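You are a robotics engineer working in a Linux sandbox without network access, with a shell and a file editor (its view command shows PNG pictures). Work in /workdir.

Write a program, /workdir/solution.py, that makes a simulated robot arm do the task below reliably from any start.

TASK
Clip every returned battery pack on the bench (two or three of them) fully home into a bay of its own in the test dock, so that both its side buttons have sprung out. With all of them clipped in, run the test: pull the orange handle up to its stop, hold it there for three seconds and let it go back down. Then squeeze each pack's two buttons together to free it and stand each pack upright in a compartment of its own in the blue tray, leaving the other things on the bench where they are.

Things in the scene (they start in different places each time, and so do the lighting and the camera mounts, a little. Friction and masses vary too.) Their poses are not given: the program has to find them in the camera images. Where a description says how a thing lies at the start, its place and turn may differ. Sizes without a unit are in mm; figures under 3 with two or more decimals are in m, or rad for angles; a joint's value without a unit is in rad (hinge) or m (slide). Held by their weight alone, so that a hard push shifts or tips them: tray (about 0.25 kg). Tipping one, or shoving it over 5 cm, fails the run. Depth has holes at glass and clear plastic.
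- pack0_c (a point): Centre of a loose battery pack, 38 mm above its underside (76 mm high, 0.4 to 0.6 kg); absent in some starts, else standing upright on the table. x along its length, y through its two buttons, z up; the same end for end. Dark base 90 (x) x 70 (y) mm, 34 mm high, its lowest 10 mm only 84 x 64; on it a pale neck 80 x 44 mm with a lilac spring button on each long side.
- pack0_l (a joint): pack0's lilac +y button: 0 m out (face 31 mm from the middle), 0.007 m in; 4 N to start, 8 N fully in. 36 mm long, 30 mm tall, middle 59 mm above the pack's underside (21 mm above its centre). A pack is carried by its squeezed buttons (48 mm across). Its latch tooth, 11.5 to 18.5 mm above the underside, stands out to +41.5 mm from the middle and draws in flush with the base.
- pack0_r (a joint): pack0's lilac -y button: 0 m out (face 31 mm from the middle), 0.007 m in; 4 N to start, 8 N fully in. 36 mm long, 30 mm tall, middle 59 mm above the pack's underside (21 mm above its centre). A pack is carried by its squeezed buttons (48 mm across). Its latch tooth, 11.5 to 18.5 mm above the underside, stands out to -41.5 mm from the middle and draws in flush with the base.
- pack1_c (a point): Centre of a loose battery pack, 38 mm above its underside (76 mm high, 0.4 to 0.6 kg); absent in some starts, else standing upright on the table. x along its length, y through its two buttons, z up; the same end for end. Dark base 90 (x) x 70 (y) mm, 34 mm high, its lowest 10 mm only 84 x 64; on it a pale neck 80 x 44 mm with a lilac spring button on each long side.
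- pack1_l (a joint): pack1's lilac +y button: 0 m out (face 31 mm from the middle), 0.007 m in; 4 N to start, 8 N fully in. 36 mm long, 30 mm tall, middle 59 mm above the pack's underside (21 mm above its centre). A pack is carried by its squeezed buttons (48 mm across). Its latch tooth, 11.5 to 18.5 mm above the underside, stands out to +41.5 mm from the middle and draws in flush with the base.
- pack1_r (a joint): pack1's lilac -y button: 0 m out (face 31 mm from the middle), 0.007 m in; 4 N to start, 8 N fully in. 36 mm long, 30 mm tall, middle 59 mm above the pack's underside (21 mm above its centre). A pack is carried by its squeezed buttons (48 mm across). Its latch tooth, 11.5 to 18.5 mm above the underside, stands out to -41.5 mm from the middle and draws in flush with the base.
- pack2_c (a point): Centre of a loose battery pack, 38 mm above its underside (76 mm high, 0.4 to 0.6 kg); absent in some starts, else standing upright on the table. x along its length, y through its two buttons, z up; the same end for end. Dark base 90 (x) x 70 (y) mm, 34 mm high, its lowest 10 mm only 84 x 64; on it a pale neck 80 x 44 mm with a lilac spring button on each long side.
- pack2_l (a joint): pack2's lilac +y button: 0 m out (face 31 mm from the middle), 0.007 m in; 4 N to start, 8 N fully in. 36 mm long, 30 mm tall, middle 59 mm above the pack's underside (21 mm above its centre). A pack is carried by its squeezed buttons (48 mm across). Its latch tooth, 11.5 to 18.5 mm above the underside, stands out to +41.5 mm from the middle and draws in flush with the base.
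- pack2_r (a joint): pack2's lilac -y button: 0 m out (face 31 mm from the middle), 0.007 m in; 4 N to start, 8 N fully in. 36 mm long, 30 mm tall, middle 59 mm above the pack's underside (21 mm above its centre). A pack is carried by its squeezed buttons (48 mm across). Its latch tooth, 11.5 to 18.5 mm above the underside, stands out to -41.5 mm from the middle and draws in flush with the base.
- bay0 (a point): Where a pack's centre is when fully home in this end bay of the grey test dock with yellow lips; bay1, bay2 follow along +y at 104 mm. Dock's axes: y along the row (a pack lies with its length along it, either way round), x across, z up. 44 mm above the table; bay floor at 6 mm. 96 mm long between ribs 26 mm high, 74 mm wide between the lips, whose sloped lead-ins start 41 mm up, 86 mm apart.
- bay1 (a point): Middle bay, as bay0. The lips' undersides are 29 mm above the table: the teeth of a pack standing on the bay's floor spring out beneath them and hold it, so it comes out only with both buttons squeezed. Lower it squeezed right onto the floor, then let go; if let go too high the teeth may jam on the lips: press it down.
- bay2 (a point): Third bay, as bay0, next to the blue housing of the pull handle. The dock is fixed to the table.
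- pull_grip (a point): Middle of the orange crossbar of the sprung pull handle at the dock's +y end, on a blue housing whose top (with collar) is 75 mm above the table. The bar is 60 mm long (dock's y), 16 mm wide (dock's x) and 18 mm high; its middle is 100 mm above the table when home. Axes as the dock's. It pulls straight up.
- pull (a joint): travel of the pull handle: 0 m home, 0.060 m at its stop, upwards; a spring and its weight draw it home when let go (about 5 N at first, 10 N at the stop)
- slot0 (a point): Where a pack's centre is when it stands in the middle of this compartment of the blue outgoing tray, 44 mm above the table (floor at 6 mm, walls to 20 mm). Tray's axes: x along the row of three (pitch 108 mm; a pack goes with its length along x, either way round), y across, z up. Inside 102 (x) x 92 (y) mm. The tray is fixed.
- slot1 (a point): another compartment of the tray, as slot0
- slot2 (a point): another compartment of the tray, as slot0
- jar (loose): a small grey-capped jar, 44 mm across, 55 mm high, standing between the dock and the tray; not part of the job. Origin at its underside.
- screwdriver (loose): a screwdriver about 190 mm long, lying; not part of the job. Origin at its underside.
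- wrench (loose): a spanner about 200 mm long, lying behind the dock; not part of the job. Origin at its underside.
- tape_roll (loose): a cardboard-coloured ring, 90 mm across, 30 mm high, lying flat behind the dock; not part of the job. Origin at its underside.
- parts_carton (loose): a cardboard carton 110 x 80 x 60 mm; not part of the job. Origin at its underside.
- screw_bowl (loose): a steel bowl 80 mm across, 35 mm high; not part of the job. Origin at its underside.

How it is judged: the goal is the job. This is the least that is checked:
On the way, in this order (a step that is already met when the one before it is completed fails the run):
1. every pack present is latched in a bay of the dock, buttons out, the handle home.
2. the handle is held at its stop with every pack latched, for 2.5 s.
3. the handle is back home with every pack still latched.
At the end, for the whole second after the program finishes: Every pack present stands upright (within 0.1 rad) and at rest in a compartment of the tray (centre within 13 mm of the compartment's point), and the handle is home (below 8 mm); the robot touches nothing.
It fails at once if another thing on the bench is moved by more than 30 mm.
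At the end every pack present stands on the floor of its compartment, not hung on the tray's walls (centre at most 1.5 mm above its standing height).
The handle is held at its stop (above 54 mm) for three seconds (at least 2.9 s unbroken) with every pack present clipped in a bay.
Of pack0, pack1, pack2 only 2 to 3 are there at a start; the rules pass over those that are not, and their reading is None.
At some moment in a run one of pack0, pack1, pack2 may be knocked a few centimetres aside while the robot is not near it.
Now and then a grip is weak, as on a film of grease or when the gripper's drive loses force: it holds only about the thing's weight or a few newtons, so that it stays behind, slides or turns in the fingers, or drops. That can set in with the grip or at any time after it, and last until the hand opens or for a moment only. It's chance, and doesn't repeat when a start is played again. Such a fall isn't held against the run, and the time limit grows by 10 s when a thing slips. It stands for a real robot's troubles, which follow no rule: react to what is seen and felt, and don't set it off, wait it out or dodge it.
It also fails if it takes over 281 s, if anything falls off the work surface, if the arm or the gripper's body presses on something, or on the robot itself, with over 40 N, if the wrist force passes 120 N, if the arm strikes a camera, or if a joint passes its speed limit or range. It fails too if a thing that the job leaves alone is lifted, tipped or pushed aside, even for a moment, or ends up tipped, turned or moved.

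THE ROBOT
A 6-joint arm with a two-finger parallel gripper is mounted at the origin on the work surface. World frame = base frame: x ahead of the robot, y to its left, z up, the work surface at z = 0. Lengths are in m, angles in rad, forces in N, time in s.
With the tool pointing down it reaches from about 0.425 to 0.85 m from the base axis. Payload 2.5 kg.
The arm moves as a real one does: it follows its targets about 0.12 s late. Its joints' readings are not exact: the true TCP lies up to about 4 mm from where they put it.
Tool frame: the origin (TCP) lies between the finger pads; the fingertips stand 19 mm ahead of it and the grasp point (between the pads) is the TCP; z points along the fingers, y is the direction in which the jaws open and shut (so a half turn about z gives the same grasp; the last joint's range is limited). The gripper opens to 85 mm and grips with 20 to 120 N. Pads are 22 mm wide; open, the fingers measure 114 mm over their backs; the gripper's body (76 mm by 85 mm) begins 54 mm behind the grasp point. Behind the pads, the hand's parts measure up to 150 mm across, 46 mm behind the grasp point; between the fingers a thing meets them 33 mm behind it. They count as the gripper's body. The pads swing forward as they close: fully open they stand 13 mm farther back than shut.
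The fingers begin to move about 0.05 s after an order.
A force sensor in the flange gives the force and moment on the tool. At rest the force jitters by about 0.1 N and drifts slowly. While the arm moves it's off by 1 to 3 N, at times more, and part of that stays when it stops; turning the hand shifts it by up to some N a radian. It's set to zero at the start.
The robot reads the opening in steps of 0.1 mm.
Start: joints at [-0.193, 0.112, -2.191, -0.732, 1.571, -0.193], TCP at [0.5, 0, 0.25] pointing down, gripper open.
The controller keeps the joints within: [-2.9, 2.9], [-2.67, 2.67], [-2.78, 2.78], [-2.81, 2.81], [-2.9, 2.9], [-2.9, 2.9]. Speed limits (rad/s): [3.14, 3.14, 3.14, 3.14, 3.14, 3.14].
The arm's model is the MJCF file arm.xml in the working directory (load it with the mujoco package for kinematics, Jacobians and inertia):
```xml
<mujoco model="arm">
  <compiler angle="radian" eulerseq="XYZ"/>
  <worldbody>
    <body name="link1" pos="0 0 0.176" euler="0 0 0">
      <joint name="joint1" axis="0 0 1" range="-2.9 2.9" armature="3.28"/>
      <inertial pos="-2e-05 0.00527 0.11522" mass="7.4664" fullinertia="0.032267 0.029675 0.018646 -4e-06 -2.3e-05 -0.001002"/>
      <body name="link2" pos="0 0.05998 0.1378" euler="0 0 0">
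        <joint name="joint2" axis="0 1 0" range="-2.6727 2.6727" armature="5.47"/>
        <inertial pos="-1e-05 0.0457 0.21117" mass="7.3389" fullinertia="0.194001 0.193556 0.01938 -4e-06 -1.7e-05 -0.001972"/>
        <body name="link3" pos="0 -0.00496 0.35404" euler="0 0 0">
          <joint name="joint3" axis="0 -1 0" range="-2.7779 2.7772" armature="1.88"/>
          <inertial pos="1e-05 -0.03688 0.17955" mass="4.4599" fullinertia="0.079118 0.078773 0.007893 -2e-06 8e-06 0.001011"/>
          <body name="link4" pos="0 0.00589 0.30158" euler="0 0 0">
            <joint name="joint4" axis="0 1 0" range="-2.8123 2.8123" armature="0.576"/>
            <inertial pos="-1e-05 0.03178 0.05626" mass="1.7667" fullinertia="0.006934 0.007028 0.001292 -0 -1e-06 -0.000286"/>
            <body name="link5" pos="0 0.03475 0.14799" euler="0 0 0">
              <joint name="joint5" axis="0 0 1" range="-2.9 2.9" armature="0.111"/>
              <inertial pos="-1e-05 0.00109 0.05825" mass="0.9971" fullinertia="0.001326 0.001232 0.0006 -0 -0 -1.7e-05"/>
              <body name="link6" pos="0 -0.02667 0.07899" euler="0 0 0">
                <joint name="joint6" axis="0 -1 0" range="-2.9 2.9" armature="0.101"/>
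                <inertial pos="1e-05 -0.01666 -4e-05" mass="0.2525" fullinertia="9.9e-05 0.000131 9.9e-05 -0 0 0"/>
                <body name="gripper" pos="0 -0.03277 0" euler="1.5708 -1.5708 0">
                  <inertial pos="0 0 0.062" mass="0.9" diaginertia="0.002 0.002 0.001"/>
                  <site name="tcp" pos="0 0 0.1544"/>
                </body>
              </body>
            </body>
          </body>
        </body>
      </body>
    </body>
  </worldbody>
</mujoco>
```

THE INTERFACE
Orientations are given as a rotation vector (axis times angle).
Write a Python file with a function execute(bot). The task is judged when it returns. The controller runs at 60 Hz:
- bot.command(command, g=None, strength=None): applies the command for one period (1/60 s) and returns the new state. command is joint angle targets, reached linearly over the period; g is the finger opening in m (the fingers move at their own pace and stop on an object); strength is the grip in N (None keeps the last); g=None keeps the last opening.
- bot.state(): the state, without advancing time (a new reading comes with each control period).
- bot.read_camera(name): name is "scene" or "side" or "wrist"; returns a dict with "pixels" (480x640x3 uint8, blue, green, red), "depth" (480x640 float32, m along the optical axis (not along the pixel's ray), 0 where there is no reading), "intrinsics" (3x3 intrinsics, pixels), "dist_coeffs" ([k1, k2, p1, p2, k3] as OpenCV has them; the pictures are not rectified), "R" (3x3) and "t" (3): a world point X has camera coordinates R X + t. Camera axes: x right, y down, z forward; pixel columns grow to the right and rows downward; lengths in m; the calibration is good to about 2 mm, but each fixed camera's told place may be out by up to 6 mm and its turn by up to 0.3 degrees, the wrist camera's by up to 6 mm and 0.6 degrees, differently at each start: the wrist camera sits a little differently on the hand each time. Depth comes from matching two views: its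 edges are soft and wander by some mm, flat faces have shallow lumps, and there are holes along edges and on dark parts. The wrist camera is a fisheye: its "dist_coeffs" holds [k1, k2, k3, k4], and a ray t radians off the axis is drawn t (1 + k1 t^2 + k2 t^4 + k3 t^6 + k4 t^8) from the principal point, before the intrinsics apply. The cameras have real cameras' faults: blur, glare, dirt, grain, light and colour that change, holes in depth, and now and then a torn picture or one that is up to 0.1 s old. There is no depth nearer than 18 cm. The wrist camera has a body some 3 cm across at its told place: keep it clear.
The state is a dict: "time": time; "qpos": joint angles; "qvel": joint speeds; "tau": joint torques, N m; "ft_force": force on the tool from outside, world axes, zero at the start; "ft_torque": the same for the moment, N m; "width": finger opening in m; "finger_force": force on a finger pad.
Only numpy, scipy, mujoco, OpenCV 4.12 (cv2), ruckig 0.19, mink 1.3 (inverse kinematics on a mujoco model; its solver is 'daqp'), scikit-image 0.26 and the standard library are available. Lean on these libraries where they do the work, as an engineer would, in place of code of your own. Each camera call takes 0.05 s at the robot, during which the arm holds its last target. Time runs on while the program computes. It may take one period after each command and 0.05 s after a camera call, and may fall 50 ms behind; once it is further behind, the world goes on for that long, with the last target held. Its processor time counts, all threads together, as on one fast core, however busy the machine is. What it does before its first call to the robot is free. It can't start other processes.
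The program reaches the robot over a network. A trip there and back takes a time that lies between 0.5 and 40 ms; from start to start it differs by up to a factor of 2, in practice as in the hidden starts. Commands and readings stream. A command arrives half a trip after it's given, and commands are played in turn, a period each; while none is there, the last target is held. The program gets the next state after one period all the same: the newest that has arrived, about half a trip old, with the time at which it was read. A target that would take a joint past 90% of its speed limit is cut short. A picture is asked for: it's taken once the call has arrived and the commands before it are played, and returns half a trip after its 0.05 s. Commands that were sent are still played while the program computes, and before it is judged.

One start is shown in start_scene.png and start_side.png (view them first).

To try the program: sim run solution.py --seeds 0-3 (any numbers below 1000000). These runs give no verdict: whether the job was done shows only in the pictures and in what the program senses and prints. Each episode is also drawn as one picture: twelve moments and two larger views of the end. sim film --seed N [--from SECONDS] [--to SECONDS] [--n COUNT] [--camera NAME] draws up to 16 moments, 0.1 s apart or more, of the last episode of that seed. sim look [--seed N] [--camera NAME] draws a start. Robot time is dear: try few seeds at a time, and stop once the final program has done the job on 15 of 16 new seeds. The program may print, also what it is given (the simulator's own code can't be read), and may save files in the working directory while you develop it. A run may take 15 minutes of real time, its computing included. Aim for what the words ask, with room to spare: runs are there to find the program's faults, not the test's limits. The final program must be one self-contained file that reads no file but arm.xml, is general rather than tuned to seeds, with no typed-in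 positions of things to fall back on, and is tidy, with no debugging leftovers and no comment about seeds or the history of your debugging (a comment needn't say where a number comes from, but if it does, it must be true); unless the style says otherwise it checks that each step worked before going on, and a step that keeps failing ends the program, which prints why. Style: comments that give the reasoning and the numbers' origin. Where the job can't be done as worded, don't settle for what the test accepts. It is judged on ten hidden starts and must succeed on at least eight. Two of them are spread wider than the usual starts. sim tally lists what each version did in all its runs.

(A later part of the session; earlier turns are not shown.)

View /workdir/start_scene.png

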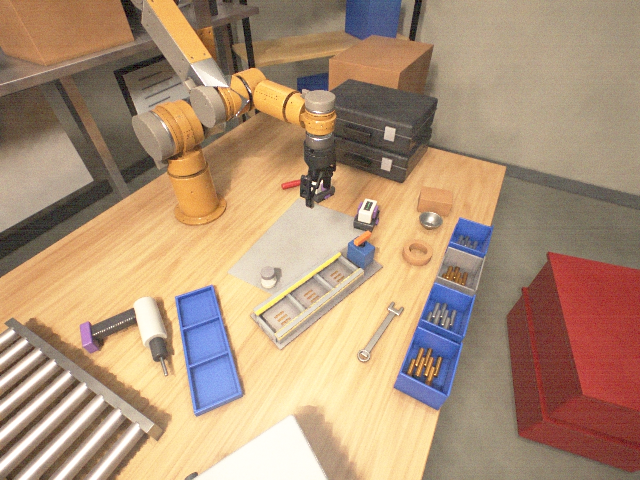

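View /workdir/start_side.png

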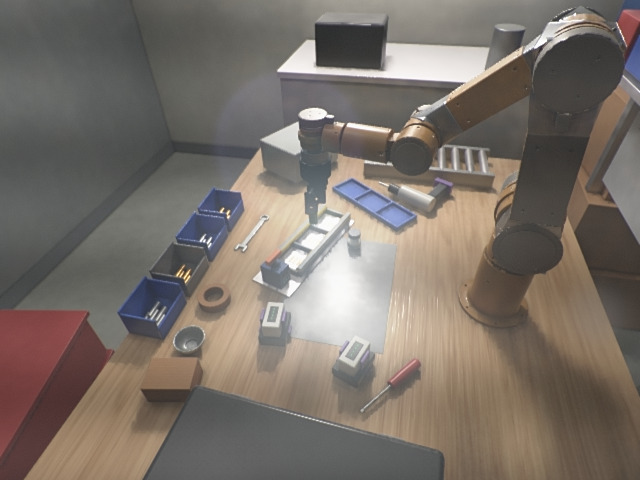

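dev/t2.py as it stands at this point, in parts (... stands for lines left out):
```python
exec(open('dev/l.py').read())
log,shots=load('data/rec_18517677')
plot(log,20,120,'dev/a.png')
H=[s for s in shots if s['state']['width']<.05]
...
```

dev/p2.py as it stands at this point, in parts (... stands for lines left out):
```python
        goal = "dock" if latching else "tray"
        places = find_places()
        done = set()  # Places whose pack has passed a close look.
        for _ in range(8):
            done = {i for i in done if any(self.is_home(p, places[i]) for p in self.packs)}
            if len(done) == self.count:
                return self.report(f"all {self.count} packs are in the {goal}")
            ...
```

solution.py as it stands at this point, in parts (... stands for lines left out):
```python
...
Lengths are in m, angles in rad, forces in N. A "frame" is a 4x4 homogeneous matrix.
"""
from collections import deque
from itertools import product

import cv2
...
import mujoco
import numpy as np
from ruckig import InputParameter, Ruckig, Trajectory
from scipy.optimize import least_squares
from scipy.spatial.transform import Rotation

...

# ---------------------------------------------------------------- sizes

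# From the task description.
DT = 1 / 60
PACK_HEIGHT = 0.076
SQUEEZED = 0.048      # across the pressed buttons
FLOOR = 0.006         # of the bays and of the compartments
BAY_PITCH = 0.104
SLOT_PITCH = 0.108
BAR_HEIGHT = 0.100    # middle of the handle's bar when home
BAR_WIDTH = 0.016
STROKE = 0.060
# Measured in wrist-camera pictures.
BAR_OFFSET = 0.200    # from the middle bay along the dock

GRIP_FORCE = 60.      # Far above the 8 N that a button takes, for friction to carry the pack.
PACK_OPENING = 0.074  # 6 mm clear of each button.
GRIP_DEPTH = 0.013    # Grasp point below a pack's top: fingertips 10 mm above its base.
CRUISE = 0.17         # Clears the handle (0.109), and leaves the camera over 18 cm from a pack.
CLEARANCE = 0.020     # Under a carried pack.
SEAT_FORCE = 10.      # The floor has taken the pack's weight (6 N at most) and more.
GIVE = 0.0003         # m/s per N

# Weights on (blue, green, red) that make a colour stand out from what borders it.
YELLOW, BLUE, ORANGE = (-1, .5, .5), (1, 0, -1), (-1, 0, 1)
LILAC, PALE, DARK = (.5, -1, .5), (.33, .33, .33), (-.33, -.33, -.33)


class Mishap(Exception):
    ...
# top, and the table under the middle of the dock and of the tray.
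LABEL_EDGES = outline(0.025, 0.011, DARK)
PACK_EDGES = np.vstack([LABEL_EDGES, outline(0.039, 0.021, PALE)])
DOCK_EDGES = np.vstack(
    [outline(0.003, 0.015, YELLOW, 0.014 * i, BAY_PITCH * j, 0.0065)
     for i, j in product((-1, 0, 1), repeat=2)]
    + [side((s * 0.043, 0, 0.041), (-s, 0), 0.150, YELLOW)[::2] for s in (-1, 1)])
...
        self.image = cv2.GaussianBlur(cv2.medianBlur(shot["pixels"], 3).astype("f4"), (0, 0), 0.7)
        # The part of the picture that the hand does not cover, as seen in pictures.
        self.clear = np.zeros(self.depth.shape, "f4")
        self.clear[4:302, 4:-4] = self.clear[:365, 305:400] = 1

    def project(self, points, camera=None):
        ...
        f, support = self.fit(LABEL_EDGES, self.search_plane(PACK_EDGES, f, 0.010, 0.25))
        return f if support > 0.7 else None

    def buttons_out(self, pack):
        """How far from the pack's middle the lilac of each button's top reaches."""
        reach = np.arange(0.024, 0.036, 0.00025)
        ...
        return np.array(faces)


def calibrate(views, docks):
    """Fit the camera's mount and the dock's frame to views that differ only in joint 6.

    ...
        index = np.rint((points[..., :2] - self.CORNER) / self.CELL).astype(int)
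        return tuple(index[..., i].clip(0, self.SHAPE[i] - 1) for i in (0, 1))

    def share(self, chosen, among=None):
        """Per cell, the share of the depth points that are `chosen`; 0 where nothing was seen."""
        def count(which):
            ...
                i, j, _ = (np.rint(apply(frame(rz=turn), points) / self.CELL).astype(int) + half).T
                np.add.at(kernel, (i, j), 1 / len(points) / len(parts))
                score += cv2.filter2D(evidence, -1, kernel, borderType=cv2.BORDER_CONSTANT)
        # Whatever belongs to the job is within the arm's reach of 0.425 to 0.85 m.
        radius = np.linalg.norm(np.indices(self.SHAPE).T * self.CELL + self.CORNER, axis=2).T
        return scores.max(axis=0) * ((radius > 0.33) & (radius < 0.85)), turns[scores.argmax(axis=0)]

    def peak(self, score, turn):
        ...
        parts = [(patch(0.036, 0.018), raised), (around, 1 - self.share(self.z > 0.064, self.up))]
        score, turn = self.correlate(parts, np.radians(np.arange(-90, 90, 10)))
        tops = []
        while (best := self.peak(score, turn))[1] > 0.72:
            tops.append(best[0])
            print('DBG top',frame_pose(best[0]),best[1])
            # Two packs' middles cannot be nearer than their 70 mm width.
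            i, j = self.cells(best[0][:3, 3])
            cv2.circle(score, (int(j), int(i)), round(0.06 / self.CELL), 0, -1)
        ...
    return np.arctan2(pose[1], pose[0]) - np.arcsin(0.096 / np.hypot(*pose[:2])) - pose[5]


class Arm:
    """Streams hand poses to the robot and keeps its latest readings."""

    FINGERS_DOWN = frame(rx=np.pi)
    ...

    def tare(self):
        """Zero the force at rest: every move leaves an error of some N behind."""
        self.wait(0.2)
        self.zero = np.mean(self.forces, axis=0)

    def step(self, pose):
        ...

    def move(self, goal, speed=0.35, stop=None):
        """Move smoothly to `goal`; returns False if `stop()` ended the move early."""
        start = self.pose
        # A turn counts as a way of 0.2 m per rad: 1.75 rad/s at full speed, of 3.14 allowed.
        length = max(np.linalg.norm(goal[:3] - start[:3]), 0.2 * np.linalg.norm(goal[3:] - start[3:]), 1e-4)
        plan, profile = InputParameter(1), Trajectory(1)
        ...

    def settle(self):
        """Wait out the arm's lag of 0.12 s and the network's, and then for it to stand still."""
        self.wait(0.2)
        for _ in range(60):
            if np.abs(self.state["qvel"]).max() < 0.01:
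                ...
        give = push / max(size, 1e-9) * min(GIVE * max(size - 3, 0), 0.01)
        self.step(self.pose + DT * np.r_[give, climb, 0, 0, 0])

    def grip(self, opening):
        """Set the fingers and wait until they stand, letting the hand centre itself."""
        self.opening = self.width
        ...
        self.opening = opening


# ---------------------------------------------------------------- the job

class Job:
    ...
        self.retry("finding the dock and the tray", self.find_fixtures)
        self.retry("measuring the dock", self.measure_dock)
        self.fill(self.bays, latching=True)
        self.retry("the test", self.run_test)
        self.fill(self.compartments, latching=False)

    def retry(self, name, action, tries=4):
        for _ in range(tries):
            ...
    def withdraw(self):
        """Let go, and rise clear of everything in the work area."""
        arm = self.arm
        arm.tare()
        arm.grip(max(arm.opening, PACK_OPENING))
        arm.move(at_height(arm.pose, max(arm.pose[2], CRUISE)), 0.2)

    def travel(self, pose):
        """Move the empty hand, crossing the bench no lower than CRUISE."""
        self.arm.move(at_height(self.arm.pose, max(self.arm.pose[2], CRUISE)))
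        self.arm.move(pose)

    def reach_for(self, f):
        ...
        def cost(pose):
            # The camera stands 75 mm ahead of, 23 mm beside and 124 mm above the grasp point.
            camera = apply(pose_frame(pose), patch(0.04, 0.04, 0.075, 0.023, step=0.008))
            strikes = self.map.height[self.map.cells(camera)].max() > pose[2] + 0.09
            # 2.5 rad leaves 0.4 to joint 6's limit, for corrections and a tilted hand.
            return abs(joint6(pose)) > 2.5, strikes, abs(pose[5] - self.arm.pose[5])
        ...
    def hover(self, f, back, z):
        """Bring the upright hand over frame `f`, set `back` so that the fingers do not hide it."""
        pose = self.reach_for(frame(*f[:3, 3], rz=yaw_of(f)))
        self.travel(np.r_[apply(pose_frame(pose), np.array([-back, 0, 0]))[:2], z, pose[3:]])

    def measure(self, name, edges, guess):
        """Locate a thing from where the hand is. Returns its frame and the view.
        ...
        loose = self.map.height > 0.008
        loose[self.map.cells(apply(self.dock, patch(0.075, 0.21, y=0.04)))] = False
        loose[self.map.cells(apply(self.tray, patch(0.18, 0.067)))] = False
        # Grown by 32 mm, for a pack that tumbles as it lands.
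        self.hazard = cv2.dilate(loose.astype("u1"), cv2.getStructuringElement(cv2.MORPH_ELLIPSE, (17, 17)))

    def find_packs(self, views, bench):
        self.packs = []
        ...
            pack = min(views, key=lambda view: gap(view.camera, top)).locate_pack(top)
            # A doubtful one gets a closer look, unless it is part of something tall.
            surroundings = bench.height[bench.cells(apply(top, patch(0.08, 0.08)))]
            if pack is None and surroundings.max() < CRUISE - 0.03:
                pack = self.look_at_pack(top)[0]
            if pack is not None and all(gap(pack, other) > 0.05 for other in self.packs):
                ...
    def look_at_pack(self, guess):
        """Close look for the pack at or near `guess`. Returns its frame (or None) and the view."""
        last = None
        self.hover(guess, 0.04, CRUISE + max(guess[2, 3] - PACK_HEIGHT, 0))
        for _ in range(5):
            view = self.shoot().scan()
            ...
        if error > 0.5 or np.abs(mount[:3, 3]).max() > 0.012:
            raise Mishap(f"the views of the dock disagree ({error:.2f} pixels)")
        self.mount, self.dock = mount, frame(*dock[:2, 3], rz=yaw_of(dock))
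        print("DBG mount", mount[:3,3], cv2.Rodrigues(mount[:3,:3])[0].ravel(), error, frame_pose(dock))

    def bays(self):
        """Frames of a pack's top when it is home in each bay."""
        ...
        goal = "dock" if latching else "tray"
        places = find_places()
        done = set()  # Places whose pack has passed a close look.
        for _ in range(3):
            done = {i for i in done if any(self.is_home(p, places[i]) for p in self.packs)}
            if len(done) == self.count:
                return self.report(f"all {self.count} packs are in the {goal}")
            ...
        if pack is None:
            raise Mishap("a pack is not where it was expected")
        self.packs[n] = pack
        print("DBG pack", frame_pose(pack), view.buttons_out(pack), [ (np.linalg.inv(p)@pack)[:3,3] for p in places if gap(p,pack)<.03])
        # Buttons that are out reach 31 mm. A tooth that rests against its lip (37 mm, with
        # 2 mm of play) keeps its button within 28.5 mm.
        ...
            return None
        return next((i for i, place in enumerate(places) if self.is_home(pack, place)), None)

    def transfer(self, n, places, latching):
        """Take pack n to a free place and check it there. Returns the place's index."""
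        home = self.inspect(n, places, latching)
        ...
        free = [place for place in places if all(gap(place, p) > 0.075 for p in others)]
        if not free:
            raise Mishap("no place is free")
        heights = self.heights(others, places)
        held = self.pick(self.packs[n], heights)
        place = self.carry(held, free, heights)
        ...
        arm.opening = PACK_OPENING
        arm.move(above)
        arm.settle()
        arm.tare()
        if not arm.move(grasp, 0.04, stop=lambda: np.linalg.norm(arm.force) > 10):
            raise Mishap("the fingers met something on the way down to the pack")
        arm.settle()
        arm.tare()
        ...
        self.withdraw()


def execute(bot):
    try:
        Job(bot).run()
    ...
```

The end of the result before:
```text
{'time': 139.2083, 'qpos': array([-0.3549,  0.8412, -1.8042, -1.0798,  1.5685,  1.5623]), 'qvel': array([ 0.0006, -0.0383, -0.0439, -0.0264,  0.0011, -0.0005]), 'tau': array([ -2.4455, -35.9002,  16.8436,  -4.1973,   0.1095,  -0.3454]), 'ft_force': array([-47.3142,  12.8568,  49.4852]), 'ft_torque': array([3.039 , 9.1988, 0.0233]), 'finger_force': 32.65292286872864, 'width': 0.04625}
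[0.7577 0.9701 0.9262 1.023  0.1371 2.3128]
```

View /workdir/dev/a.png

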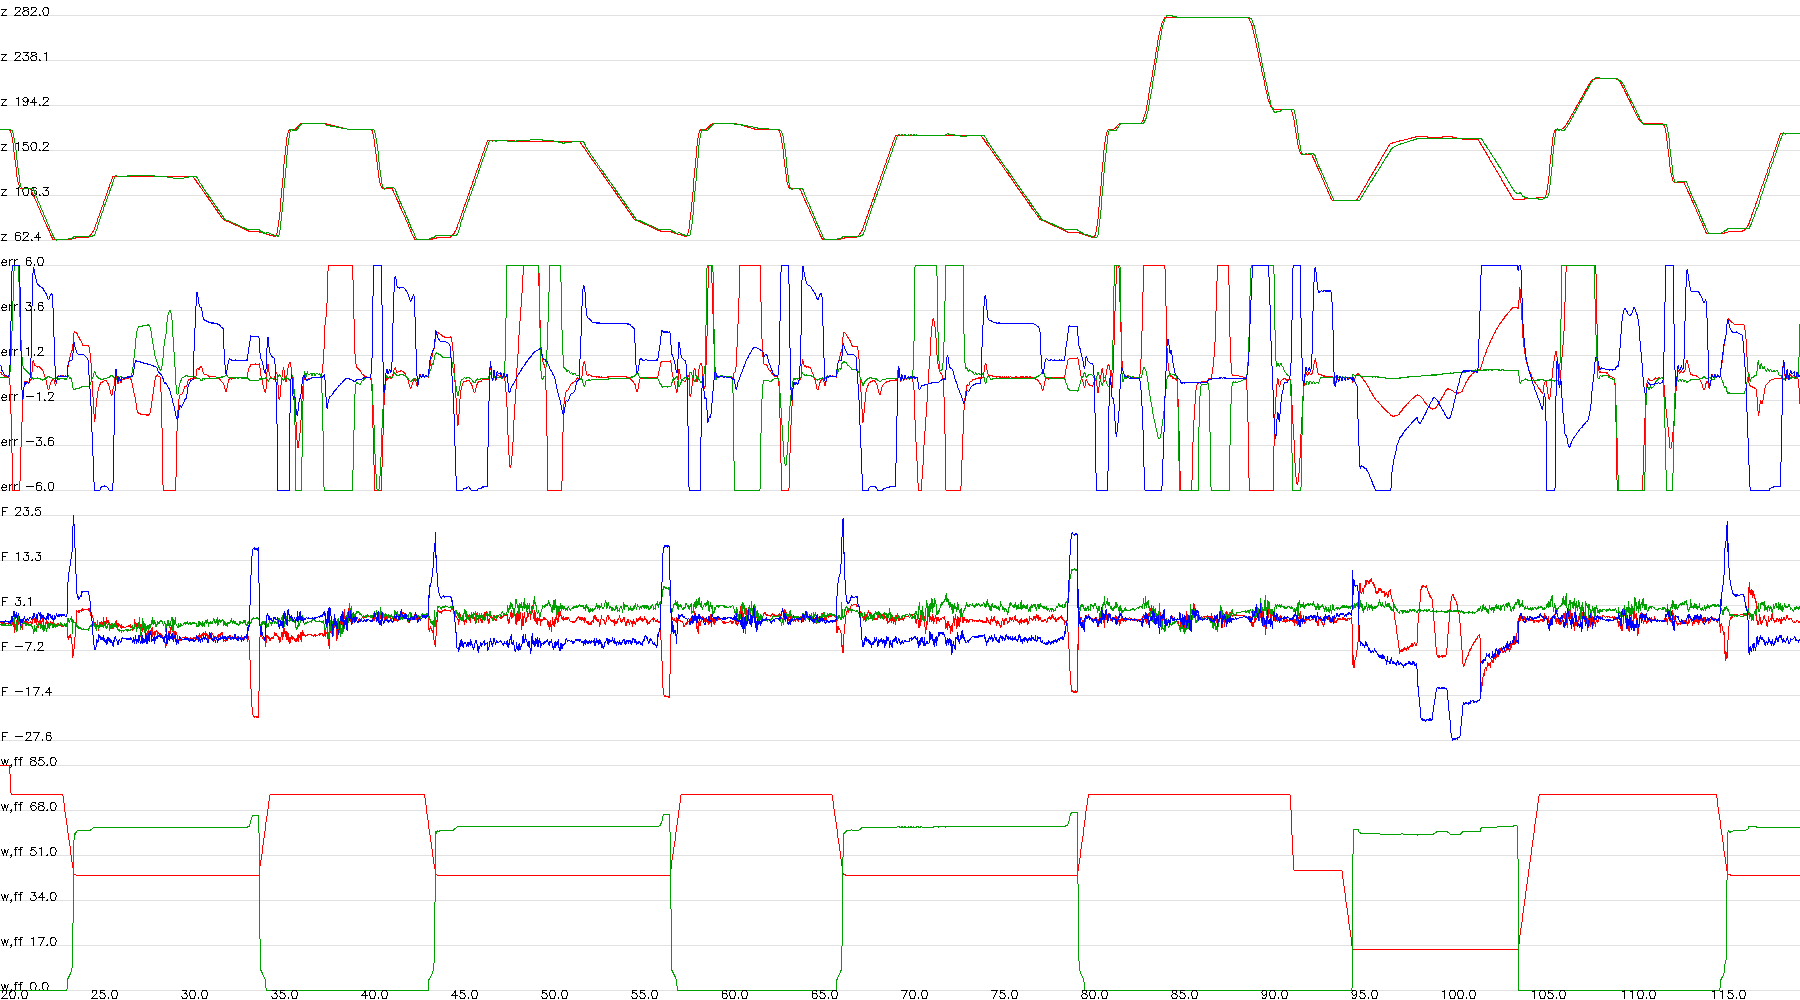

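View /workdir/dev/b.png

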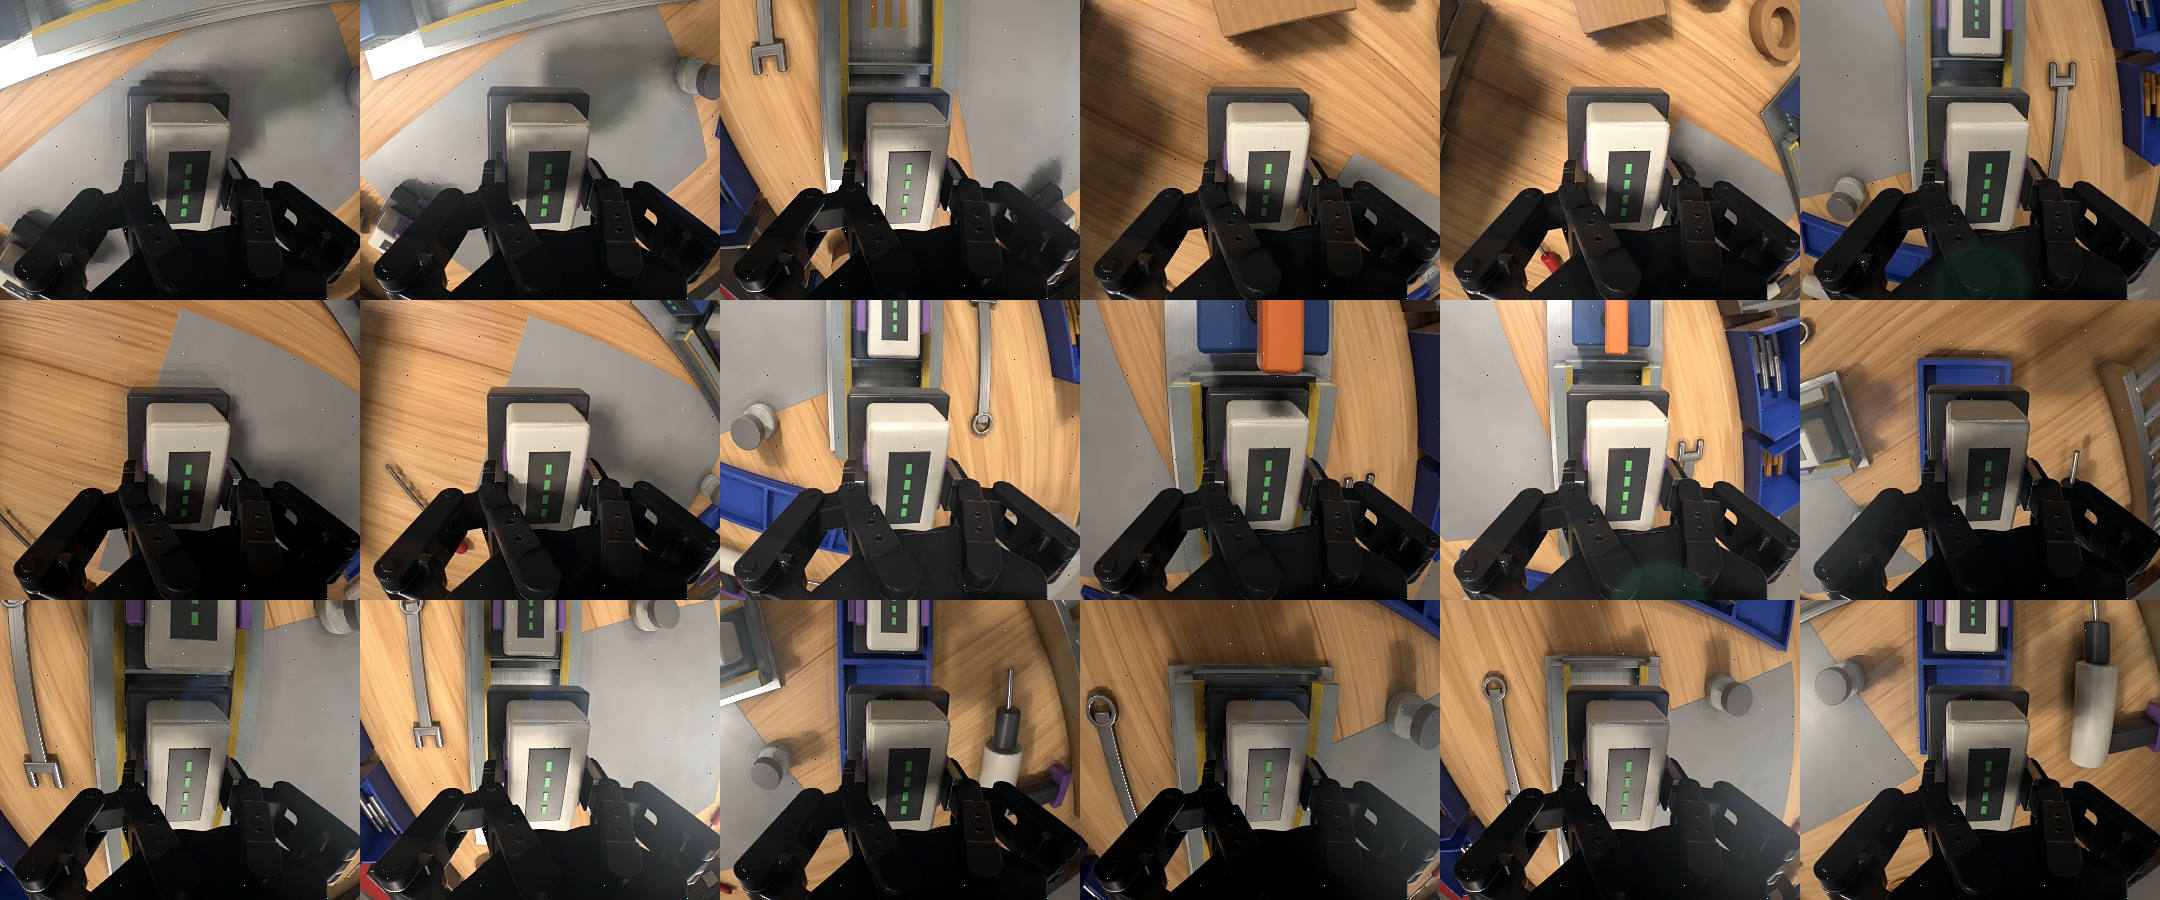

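```bash
cd /workdir; cat > dev/t3.py <<'E'
exec(open('dev/l.py').read())
log,shots=load('data/rec_18517677')
mount=frame(.0001,-.0053,.0001,.0015,-.0034,-.001); dock=frame(.628,-.1305,rz=-.3505)
def ortho(v,f,hx,hy,res=.00025):
    g=np.array([[(x,y,0) for y in span(hy,res)] for x in span(hx,res)]); return v.sample(v.project(apply(f,g))).astype('u1')
ims=[]
for s in shots:
    t=s['state']['time']; v=View(s,mount)
    if 88.7<t<92:
        e=dock@frame(y=.2,z=.109); f,sup=v.locate(BAR_EDGES,e); print(t,frame_pose(np.linalg.inv(e)@f),sup, (np.linalg.inv(e)@v.camera)[:3,3])
        im=ortho(v,e,.05,.05); cv2.rectangle(im,(80,168),(320,232),(0,255,0)); ims.append(im)
    if s['state']['width']>.06 and abs(FK(s['state']['qpos'])[2,3]-.173)<.01:
        v.scan()
        for i in (-1,0,1):
            g=dock@frame(y=i*.104,z=.082,rz=np.pi/2)
            if gap(g,FK(s['state']['qpos']))<.05:
                p=v.locate_pack(g)
                if p is not None and len(ims)<15: ims.append(ortho(v,p,.05,.05));print(t,v.buttons_out(p))
ims+= [ims[0]*0]*(15-len(ims))
cv2.imwrite('dev/a.png',np.vstack([np.hstack(ims[i:i+5]) for i in (0,5,10)]))
E
python dev/t3.py
```

View /workdir/dev/a.png

```text
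37.2083 [0.0335 0.0305]
37.6333 [0.0335 0.0303]
60.0583 [0.0308 0.031 ]
60.4833 [0.0305 0.031 ]
82.6917 [0.0305 0.031 ]
83.1167 [0.0305 0.0313]
88.7583 [-0.0014  0.0053  0.      0.      0.     -0.0165] 0.8958333333333334 [-0.311   0.152   0.2928]
91.25 [-0.0018  0.0044  0.      0.      0.      0.0053] 0.9166666666666666 [-0.0235  0.0204  0.2019]
91.6083 [-0.0017  0.0039  0.      0.      0.     -0.0047] 0.875 [-0.0234  0.0199  0.2027]
111.825 [0.0308 0.0325]
112.2583 [0.0305 0.0328]
135.1167 [0.0308 0.0303]
135.5417 [0.0315 0.03  ]
157.0167 [0.0315 0.03  ]
157.45 [0.031  0.0303]
```

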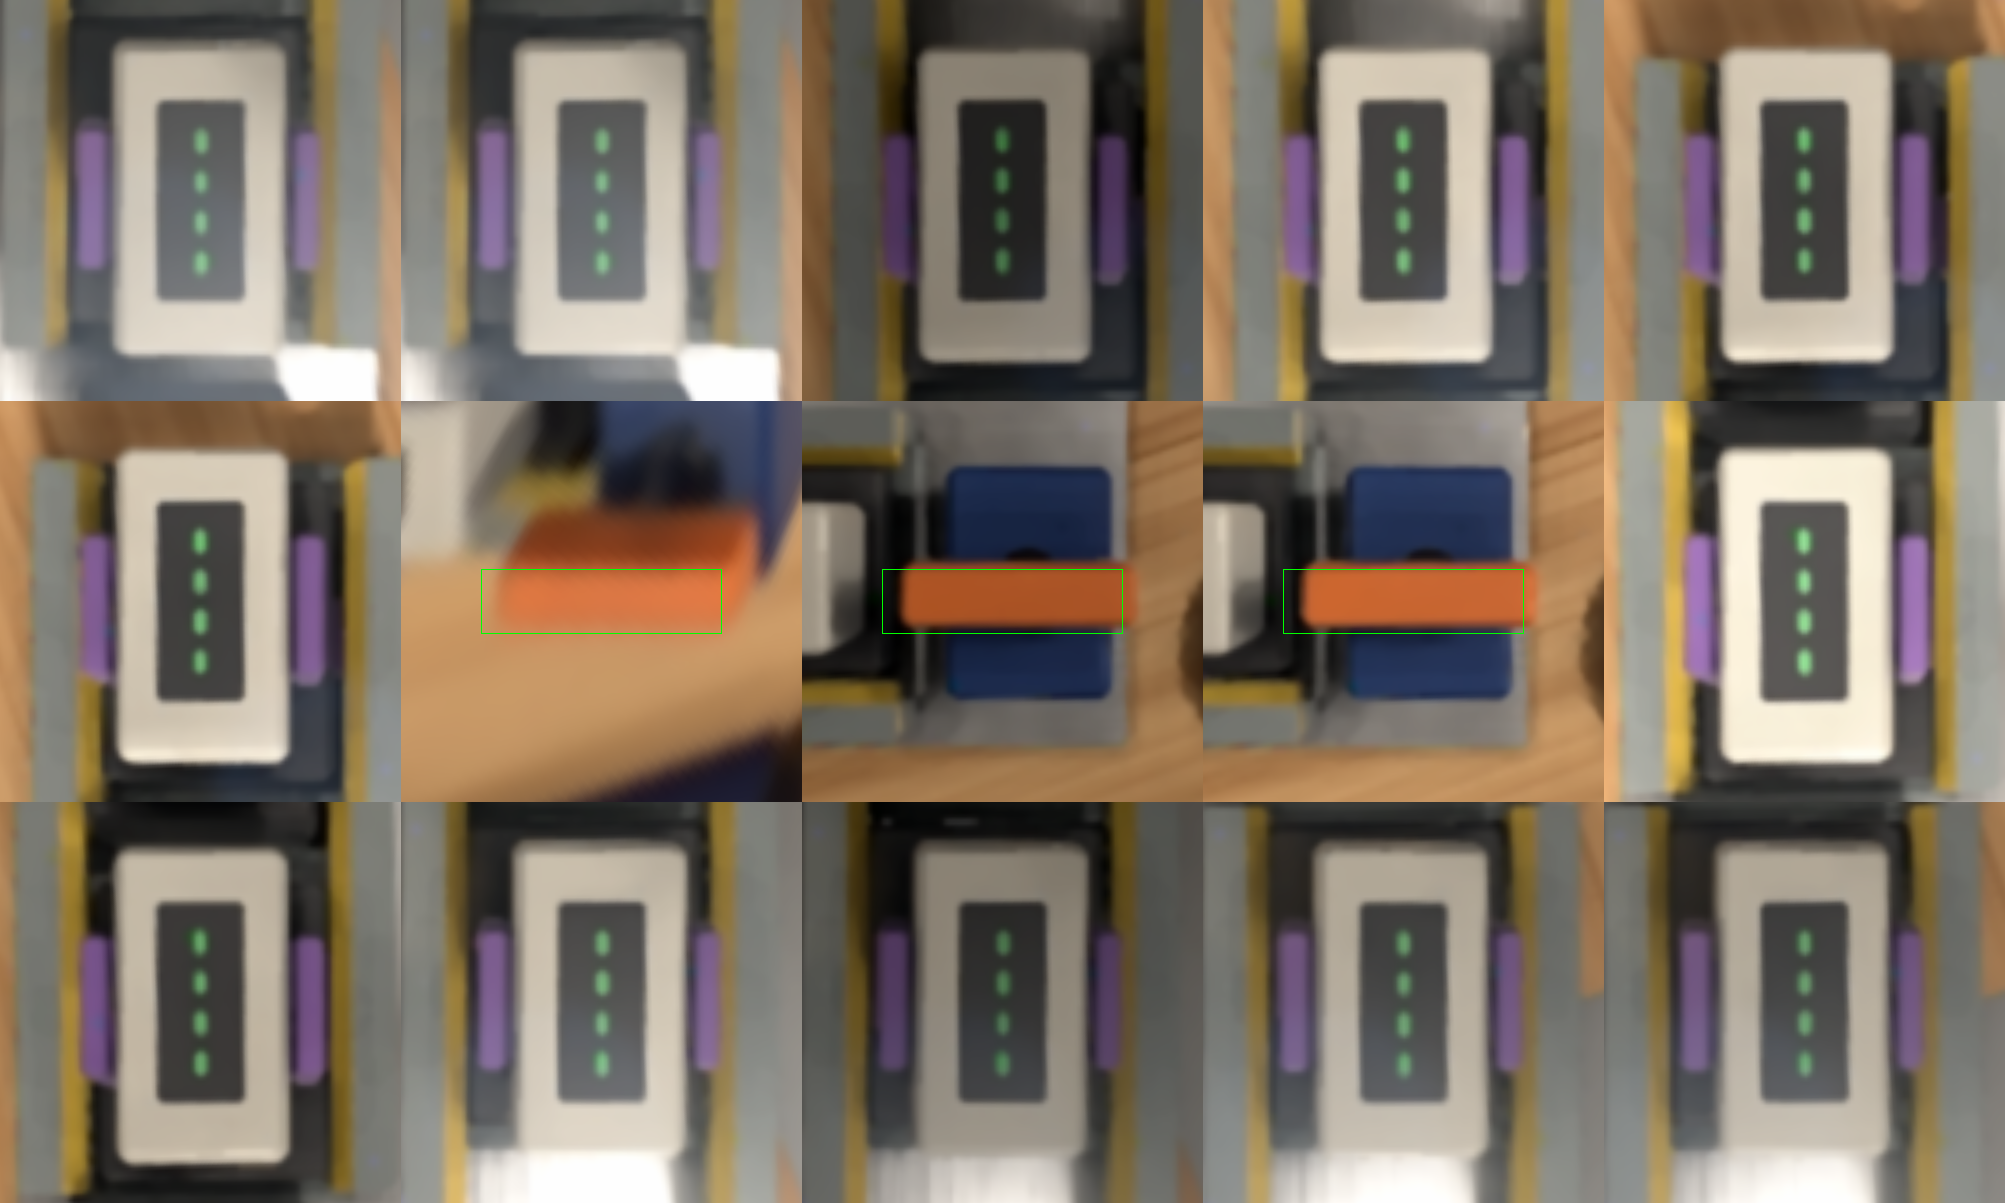

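```bash
cd /workdir; python - <<'E'
s=open('solution.py').read()
def rep(a,b,n=1):
    global s
    assert s.count(a)>=1,a
    s=s.replace(a,b)
def block(start,end,new):
    global s
    i=s.index(start); j=s.index(end,i); s=s[:i]+new+s[j:]
rep("BAR_OFFSET = 0.200","BAR_OFFSET = 0.204")
rep("            print('DBG top',frame_pose(best[0]),best[1])\n","")
rep("[1] > 0.72:","[1] > 0.72:")
rep("self.clear[4:302, 4:-4] = self.clear[:365, 305:400] = 1","self.clear[4:302, 4:-4] = self.clear[4:350, 305:405] = self.clear[4:378, 332:402] = 1")
rep("DOCK_EDGES = np.vstack(\n","""# A held pack also shows the foot of its neck, 42 mm down, which tells how it leans.
HELD_EDGES = np.vstack([LABEL_EDGES, side((0.040, 0, -0.042), (-1, 0), 0.018, PALE)])
DOCK_EDGES = np.vstack(
""")
block("    def buttons_out(","def calibrate(",'''    def button_faces(self, pack):
        """How far from the pack's middle the lilac of each button's top reaches."""
        reach = np.arange(0.022, 0.036, 0.00025)
        faces = []
        for sign in (-1, 1):
            probes = np.array([[(x, sign * y, -0.002) for y in reach] for x in span(0.012, 0.002)])
            lilac = (self.sample(self.project(apply(pack, probes))) @ LILAC).mean(axis=0)
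            faces.append(reach[lilac > max(lilac.max() / 3, 3)].max(initial=0))
        return np.array(faces)


''')
block("# From the task description.","# Weights on (blue",'''# From the task description.
DT = 1 / 60
PACK_HEIGHT = 0.076
FLOOR = 0.006         # of the bays and of the compartments
LIP_HEIGHT = 0.041
BAY_PITCH = 0.104
SLOT_PITCH = 0.108
BAR_TOP = 0.109       # with the handle home
BAR_WIDTH = 0.016
STROKE = 0.060

# Measured on the robot.
BAR_OFFSET = 0.204    # from the middle bay along the dock
SQUEEZED = 0.0434     # what the opening reads on the pressed buttons (48 mm) at GRIP_FORCE

# Chosen.
GRIP_FORCE = 60.      # far above the 8 N that a button takes, so that friction carries the pack
PACK_OPENING = 0.074  # 6 mm clear of each button
GRIP_DEPTH = 0.011    # grasp point below a pack's top: the pads cover most of the buttons
CRUISE = 0.175        # clears the handle, and keeps the camera over 18 cm from a pack's top
CLEARANCE = 0.020     # under a carried pack
SEAT_FORCE = 9.       # the floor has taken a pack's weight (6 N at most) and a little more
GIVE = 0.0003         # m/s of yielding per N; the arm's 10 N/mm and its lag allow no more

''')
block("    def grip(self, opening):","# ---------------------------------------------------------------- the job",'''    def set_fingers(self, opening):
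        """Bring the fingers to `opening` at 60 mm/s, with the pads kept at their height and
        the hand centring itself on what they meet."""
        self.opening = self.width
        for width in np.linspace(self.width, opening, 2 + int(abs(opening - self.width) / (0.06 * DT))):
            climb = (pad_setback(self.opening) - pad_setback(width)) / DT
            self.opening = width
            self.comply(climb)
        for _ in range(12):
            self.comply()

    def grip(self, width):
        """Close with full force on something that should read `width`; says whether it does."""
        self.set_fingers(width)
        self.opening = 0.
        for _ in range(15):
            self.comply()
        return abs(self.width - width) < 0.003 and self.state["finger_force"] > GRIP_FORCE / 2

    def close_in(self, grasp, opening, width):
        """Come down round a thing, to end at pose `grasp` once the fingers have closed to `width`."""
        def along_fingers(distance):
            return np.r_[apply(pose_frame(grasp), np.array([0, 0, distance])), grasp[3:]]

        self.opening = opening
        self.move(along_fingers(0.045))
        self.tare()
        low = along_fingers(pad_setback(width) - pad_setback(opening))
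        if not self.move(low, 0.05, stop=lambda: np.linalg.norm(self.force) > 10):
            raise Mishap("the fingers met something on the way down")
        self.tare()


''')
rep('''class Arm:
''','''def pad_setback(opening):
    """How far the pads stand back from where they are when shut: 13 mm at the full 85 mm,
    and since they swing on an arc, about as the square of the opening."""
    return 0.013 * (opening / 0.085) ** 2


class Arm:
''')
rep("        self.wait(0.2)\n        self.zero","        self.wait(0.3)\n        self.zero")
rep('''        arm.tare()
        arm.grip(max(arm.opening, PACK_OPENING))
        arm.move(at_height(arm.pose, max(arm.pose[2], CRUISE)), 0.2)
''','''        if arm.opening == 0:
            arm.set_fingers(min(arm.width + 0.031, PACK_OPENING))
        arm.move(at_height(arm.pose, max(arm.pose[2], CRUISE)), 0.25)
        arm.opening = PACK_OPENING
''')
rep('''        self.arm.move(at_height(self.arm.pose, max(self.arm.pose[2], CRUISE)))
''','''        if self.arm.pose[2] < CRUISE - 0.001:
            self.withdraw()
''')
rep("strikes = self.map.height[self.map.cells(camera)].max() > pose[2] + 0.09","strikes = self.map.height[self.map.cells(camera)].max() > TALL")
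rep("CLEARANCE = 0.020 ","TALL = 0.15           # anything higher could meet the wrist camera while a pack is gripped\nCLEARANCE = 0.020 ")
rep("surroundings.max() < CRUISE - 0.03","surroundings.max() < TALL")
rep('''        self.travel(np.r_[apply(pose_frame(pose), np.array([-back, 0, 0]))[:2], z, pose[3:]])
''','''        place = apply(pose_frame(pose), np.array([-back, 0, 0]))[:2]
        self.travel(np.r_[place * max(1, LEAST_REACH / np.linalg.norm(place)), z, pose[3:]])
''')
rep("STROKE = 0.060\n","STROKE = 0.060\nLEAST_REACH, MOST_REACH = 0.425, 0.85\n")
rep('''        # Whatever belongs to the job is within the arm's reach of 0.425 to 0.85 m.
''','''        # Whatever belongs to the job is within reach, or was before a knock.
''')
rep("(radius > 0.33) & (radius < 0.85)","(radius > LEAST_REACH - 0.1) & (radius < MOST_REACH)")
rep("CRUISE + max(guess[2, 3] - PACK_HEIGHT, 0))","max(CRUISE, guess[2, 3] + 0.09))")
rep("""        self.hazard = cv2.dilate(loose.astype("u1"), cv2.getStructuringElement(cv2.MORPH_ELLIPSE, (17, 17)))
""","""        self.hazard = self.map.grow(loose, 0.03) | self.map.grow(self.map.height > TALL, 0.06)
""")
rep("        # Grown by 32 mm, for a pack that tumbles as it lands.\n","        # Margins: a pack may tumble as it lands, and the camera stands out 45 mm beyond it.\n")
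rep('''    def share(self, chosen''','''    def grow(self, mask, margin):
        return distance_transform_edt(~mask) * self.CELL <= margin

    def share(self, chosen''')
rep("from scipy.optimize","from scipy.ndimage import distance_transform_edt\nfrom scipy.optimize")
rep("""        print("DBG mount", mount[:3,3], cv2.Rodrigues(mount[:3,:3])[0].ravel(), error, frame_pose(dock))
""","")
rep("for _ in range(3):\n            done","for _ in range(8):\n            done")
block("        print(\"DBG pack\"","    def transfer(",'''        # A button that is out reaches 31 mm. A tooth that rests against its lip (37 mm, with
        # 2 mm of play) keeps it within 28.5 mm.
        if latching and view.button_faces(pack).min() < 0.0285:
            return None
        return next((i for i, place in enumerate(places) if self.is_home(pack, place)), None)

''')
block("        heights = self.heights(others, places)","def execute(",'''        heights = self.heights(others)
        held = self.pick(self.packs[n], heights)
        place, way = self.plan_route(held, free, heights, [p for p in others if p[2, 3] < PACK_HEIGHT + 0.003])
        held = self.lift(held, way[0])
        self.carry(way[1:])
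        self.packs[n] = place
        self.seat(held, place)
        self.withdraw()
        home = self.inspect(n, places, latching)
        if home is None:
            raise Mishap("the pack did not go home")
        return home

    def heights(self, packs):
        """The bench's heights with the necks and buttons of `packs` drawn in."""
        heights = self.map.height.copy()
        for pack in packs:
            cells = self.map.cells(apply(pack, patch(0.040, 0.031)))
            heights[cells] = np.maximum(heights[cells], pack[2, 3] + 0.04 * np.sin(tilt_of(pack)))
        return heights

    def pick(self, pack, heights):
        """Squeeze a pack's buttons. Returns the frame of its top in the hand's frame."""
        if tilt_of(pack) < 0.03:  # Within the depth's noise of upright.
            pack = frame(*pack[:3, 3], rz=yaw_of(pack))
        # The part-open hand's underside, from the task's sizes: fingertips, then the linkage
        # that widens to 150 mm above them.
        underside = np.vstack([patch(hx, 0.007, y=s * y, z=z) for s in (-1, 1) for hx, y, z in
                               ((0.013, 0.046, -0.016), (0.016, 0.058, 0.012), (0.020, 0.070, 0.032))])
        underside = apply(pack @ frame(z=-GRIP_DEPTH), underside)
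        # Grip higher if something is in the way; 12 mm higher still covers 13 mm of the button.
        higher = np.clip((heights[self.map.cells(underside)] + 0.003 - underside[:, 2]).max(), 0, 0.012)
        held = frame(z=GRIP_DEPTH - higher)
        self.arm.close_in(self.reach_for(pack @ np.linalg.inv(held)), PACK_OPENING, SQUEEZED)
        if not self.arm.grip(SQUEEZED):
            raise Mishap(f"the buttons are not squeezed (fingers {1000 * self.arm.width:.1f} mm apart)")
        return held

    def check_grip(self):
        """The fingers close further when the buttons have left them."""
        if self.arm.width < SQUEEZED - 0.003:
            self.arm.halt()
            raise Mishap("the pack slipped out of the fingers")

    def look_in_hand(self, held):
        """Measure how the pack sits in the hand, given how it sat before.

        Between flat pads it can only slide along x and z and swing about y. If no picture
        shows it, the old frame stands, and the seating force is left to catch the rest.
        """
        self.check_grip()
        for _ in range(2):
            view = self.shoot()
            hand = self.arm.hand()
            f, support = view.fit(HELD_EDGES, hand @ held, (0, 1, 2, 4, 5))
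            if support < 0.9:
                shifts = [(x, 0, z, 0, a, 0) for x, z, a in
                          product(span(0.014, 0.002), np.arange(-0.03, 0.006, 0.003), span(0.4, 0.05))]
                guess = view.search(np.vstack([PACK_EDGES, HELD_EDGES]), hand @ held, shifts)
                f, support = max((f, support), view.fit(HELD_EDGES, guess, (0, 1, 2, 4, 5)), key=lambda r: r[1])
            if support > 0.75:
                x, _, z, _, swing, _ = frame_pose(np.linalg.inv(hand) @ f)
                return frame(x, 0, z, ry=swing if abs(swing) > 0.04 else 0)
        return held

    def plan_route(self, held, places, heights, loose_packs):
        """Choose one of `places` and a level way to it. Returns the place and the way's corners.

        A pack that falls should not fall far, nor onto anything loose, so the way goes round
        tall and loose things rather than over them. The hand turns on the middle leg only,
        so that a pack can leave and enter a row sideways, between its neighbours.
        """
        hazard = self.hazard.copy()
        for pack in loose_packs:  # Each may have been knocked a few cm since it was last seen.
            hazard[self.map.cells(apply(pack, patch(0.08, 0.07)))] = True

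        def corners(pose, directions):
            turns = pose[5] + np.array(directions) * np.pi / 4
            around = [pose + (d * np.cos(a), d * np.sin(a), 0, 0, 0, 0) for a in turns for d in (0.11, 0.2)]
            return [pose] + [p for p in around
                             if LEAST_REACH < np.hypot(*p[:2]) < MOST_REACH - 0.05 and abs(joint6(p)) < 2.7]

        body = patch(0.051, 0.048, step=0.006)[:, :2] @ (1, 1j)  # A pack, teeth and 6 mm to spare.
        start = self.arm.pose * (1, 1, 1, 0, 0, 1)
        routes = []
        for place in places:
            goal = self.reach_for(place)
            for first, second in product(corners(start, range(8)), corners(goal, (-2, 2))):
                way = [start, first, second, goal]
                poses = np.vstack([between(a, b, np.linspace(0, 1, 16)) for a, b in pairwise(way)])
                centres = poses[:, :2] @ (1, 1j)
                swept = centres[:, None] + np.exp(1j * poses[:, 5:]) * body
                cells = self.map.cells(np.dstack([swept.real, swept.imag]))
                under = heights[cells].max(axis=1)
                tallest = max(under.max(), LIP_HEIGHT)
                # The cost is in metres of way: threefold over edges that would tip a falling
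                # pack, tenfold near hazards, and 0.1 m more for every 10 mm of height.
                risk = 1 + 2 * (under > 0.03) + 9 * hazard[cells].max(axis=1)
                routes.append((np.abs(np.diff(centres)) @ risk[1:] + 10 * tallest, tallest, place, way))
        _, tallest, place, way = min(routes, key=lambda route: route[0])
        z = max(tallest + PACK_HEIGHT - held[2, 3], start[2]) + CLEARANCE
        return place, [at_height(pose, z) for pose in way]

    def lift(self, held, pose):
        """Raise the gripped pack to the height of `pose`. Returns how it then sits in the hand."""
        arm = self.arm
        start = arm.pose[2]
        while arm.pose[2] < pose[2]:
            # Slowly at first, where the teeth pass the lips, and easing off at the top.
            arm.comply(min(0.015 + 2.5 * (arm.pose[2] - start), 0.015 + 5 * (pose[2] - arm.pose[2]), 0.1))
            self.check_grip()
            if arm.force[2] < -25:  # A pack weighs 6 N at most.
                arm.move(at_height(arm.pose, start), 0.05)
                raise Mishap("the pack does not come free")
        seen = self.look_in_hand(held)
        if seen[2, 3] < held[2, 3] - 0.008 or tilt_of(seen) > 0.15:
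            # It is still over the spot that it came from, which is the safest place to regrip.
            self.lower(start + held[2, 3] - seen[2, 3])
            raise Mishap("the pack slid in the fingers")
        return seen

    def carry(self, way):
        arm = self.arm

        def bumped():
            self.check_grip()
            return np.linalg.norm(arm.force[:2]) > 12

        arm.tare()
        higher = 0.
        for pose in way:
            while not arm.move(at_height(pose, pose[2] + higher), 0.25, bumped):
                # Something is in the way, or the pack hangs lower than it did: go over it.
                higher += 0.04
                if higher > 0.1:
                    self.lower(PACK_HEIGHT - GRIP_DEPTH)
                    raise Mishap("the way is blocked")
                arm.move(at_height(arm.pose, pose[2] + higher), 0.1)
                arm.tare()

    def lower(self, z):
        """Lower the held pack until it rests on something, expected with the hand at `z`.

        The arm stops some 0.15 s after the contact is felt, so at its 10 N/mm the last
        stretch must be slow: 10 mm/s adds 15 N.
        """
        arm = self.arm
        arm.tare()
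        # 7 mm beyond covers the arm's height error; a sliding pack gives no force at all.
        while arm.force[2] < SEAT_FORCE and arm.pose[2] > z - 0.007:
            arm.comply(-np.clip(1.5 * (arm.pose[2] - z), 0.01, 0.06))
            self.check_grip()
        arm.halt()

    def seat(self, held, place):
        """Stand the held pack on the floor of `place`.

        A bay's lips guide the pack sideways but its ribs do not, so one that stops short is
        tried again, shifted lengthwise by the bay's 3 mm of play.
        """
        arm = self.arm
        held = self.look_in_hand(held)
        top = arm.pose[2]
        for shift in (0, 0.003, -0.003):
            goal = self.reach_for(place @ frame(x=shift) @ frame(rz=self.half_turn(place)) @ np.linalg.inv(held))
            arm.move(at_height(goal, top), 0.1)
            self.lower(goal[2])
            if arm.pose[2] > goal[2] + 0.004:  # It may only have slid down in the fingers.
                held = self.look_in_hand(held)
            if (arm.hand() @ held)[2, 3] < place[2, 3] + 0.004:
                return
            self.report(f"the pack stopped {1000 * ((arm.hand() @ held)[2, 3] - place[2, 3]):.0f} mm short")
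            top = arm.pose[2] + 0.008
            if shift >= 0:
                arm.move(at_height(arm.pose, top), 0.05)

    def half_turn(self, place):
        """0 or pi, whichever turns `place` the way that the hand points."""
        return np.pi * (np.cos(yaw_of(place) - self.arm.pose[5]) < 0)

    # ------------------------------------------------------------ the test

    def look_at_handle(self):
        """Returns the frame of the bar's top, having checked that the handle is home."""
        expected = self.dock @ frame(y=BAR_OFFSET, z=BAR_TOP)
        self.hover(expected @ frame(rz=np.pi / 2), 0.06, CRUISE + 0.02)
        bar, view = self.measure("handle", BAR_EDGES, expected)
        x, y, z = apply(np.linalg.inv(bar), view.scan().points).T
        on_bar = z[(np.abs(x) < 0.005) & (np.abs(y) < 0.025)]
        if len(on_bar) and np.median(on_bar) > 0.005:
            raise Mishap("the handle is not home")
        return bar

    def run_test(self):
        arm = self.arm
        bar = self.look_at_handle()
        # The grasp point at the bar's middle leaves the fingertips 6 mm above the collar.
        grasp = self.reach_for(frame(*bar[:2, 3], BAR_TOP - 0.009, rz=yaw_of(self.dock) + np.pi / 2))
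        arm.close_in(grasp, 0.045, BAR_WIDTH)
        if not arm.grip(BAR_WIDTH):
            raise Mishap(f"the handle is not gripped (fingers {1000 * arm.width:.1f} mm apart)")

        # The spring gives 10 N at the stop, so a steady pull of over 14 N at full travel can
        # only be the stop's. Whenever the pull falls below that, the time starts again.
        home, began = arm.hand()[2, 3], arm.state["time"]
        since = began
        while arm.state["time"] < since + 3.3:
            travel, pull = arm.hand()[2, 3] - home, -arm.force[2]
            # 15 mm further on, a sliding bar is about to leave the pads.
            if travel > STROKE + 0.015 or arm.width < BAR_WIDTH - 0.005:
                raise Mishap("the handle slipped in the fingers")
            if arm.state["time"] > began + 15 or pull > 45:
                raise Mishap(f"the handle does not stay at its stop ({1000 * travel:.0f} mm, {pull:.0f} N)")
            if pull < 14 or travel < STROKE - 0.005:
                since = arm.state["time"]
            arm.comply(np.clip(2 * (home + STROKE - arm.pose[2]), 0.004, 0.04) if pull < 17 else 0.)
        self.report(f"the handle was held at its stop ({1000 * travel:.0f} mm) for 3.3 s")

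        # Ease it down rather than let it snap back.
        while arm.pose[2] > home + max(travel - STROKE, 0) + 0.001 and arm.force[2] < 5:
            arm.comply(-0.04)
        arm.settle()
        self.withdraw()


''')
rep('''        self.retry("the test", self.run_test)
''','''        self.retry("the test", self.run_test)
        self.retry("the handle's return", self.look_at_handle)
''')
rep("from itertools import product","from itertools import pairwise, product")
rep('''        start = self.pose
        # A turn counts''','''        start = self.pose
        # A turn counts''')
open('solution.py','w').write(s)
E
cat > dev/t4.py <<'E'
exec(open('dev/l.py').read())
log,shots=load('data/rec_18517677')
mount=frame(.0001,-.0053,.0001,.0015,-.0034,-.001); dock=frame(.628,-.1305,rz=-.3505)
for s in shots:
    t=s['state']['time']; v=View(s,mount); h=FK(s['state']['qpos'])
    if s['state']['width']<.05:
        f,sup=v.fit(HELD_EDGES,h@frame(z=.011),(0,1,2,4,5));g,s2=v.fit(LABEL_EDGES,h@frame(z=.011),(0,1,2,4,5));print(t,frame_pose(np.linalg.inv(h)@f),round(sup,2),frame_pose(np.linalg.inv(h)@g),round(s2,2))
    elif abs(h[2,3]-.173)<.01:
        v.scan()
        for tp in Map([v]).find_tops():
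            if gap(tp,h)<.06:
                p=v.locate_pack(tp); print('   ',t,v.button_faces(p))
E
python dev/t4.py
```

```text
    19.9583 [0.03   0.0358]
    20.3917 [0.03   0.0358]
24.725 [-0.0016 -0.0004  0.0095  0.0001  0.0181 -0.0062] 0.95 [-0.0011 -0.0003  0.0103  0.      0.0057 -0.0038] 0.94
26.925 [-0.0017 -0.0005  0.0094  0.0001  0.0193 -0.0058] 0.95 [-0.0011 -0.0003  0.0102  0.      0.0045 -0.0037] 0.94
30.1917 [-0.0012 -0.0004  0.0098  0.0001  0.0207 -0.0081] 0.93 [-0.0006 -0.0002  0.0107  0.      0.004  -0.0043] 0.92
    37.2083 [0.0313 0.0303]
Traceback (most recent call last):
  File "/workdir/dev/t4.py", line 12, in <module>
    p=v.locate_pack(tp); print('   ',t,v.button_faces(p))
                                       ~~~~~~~~~~~~~~^^^
  File "<string>", line 286, in button_faces
  File "<string>", line 76, in apply
TypeError: 'NoneType' object is not subscriptable
```

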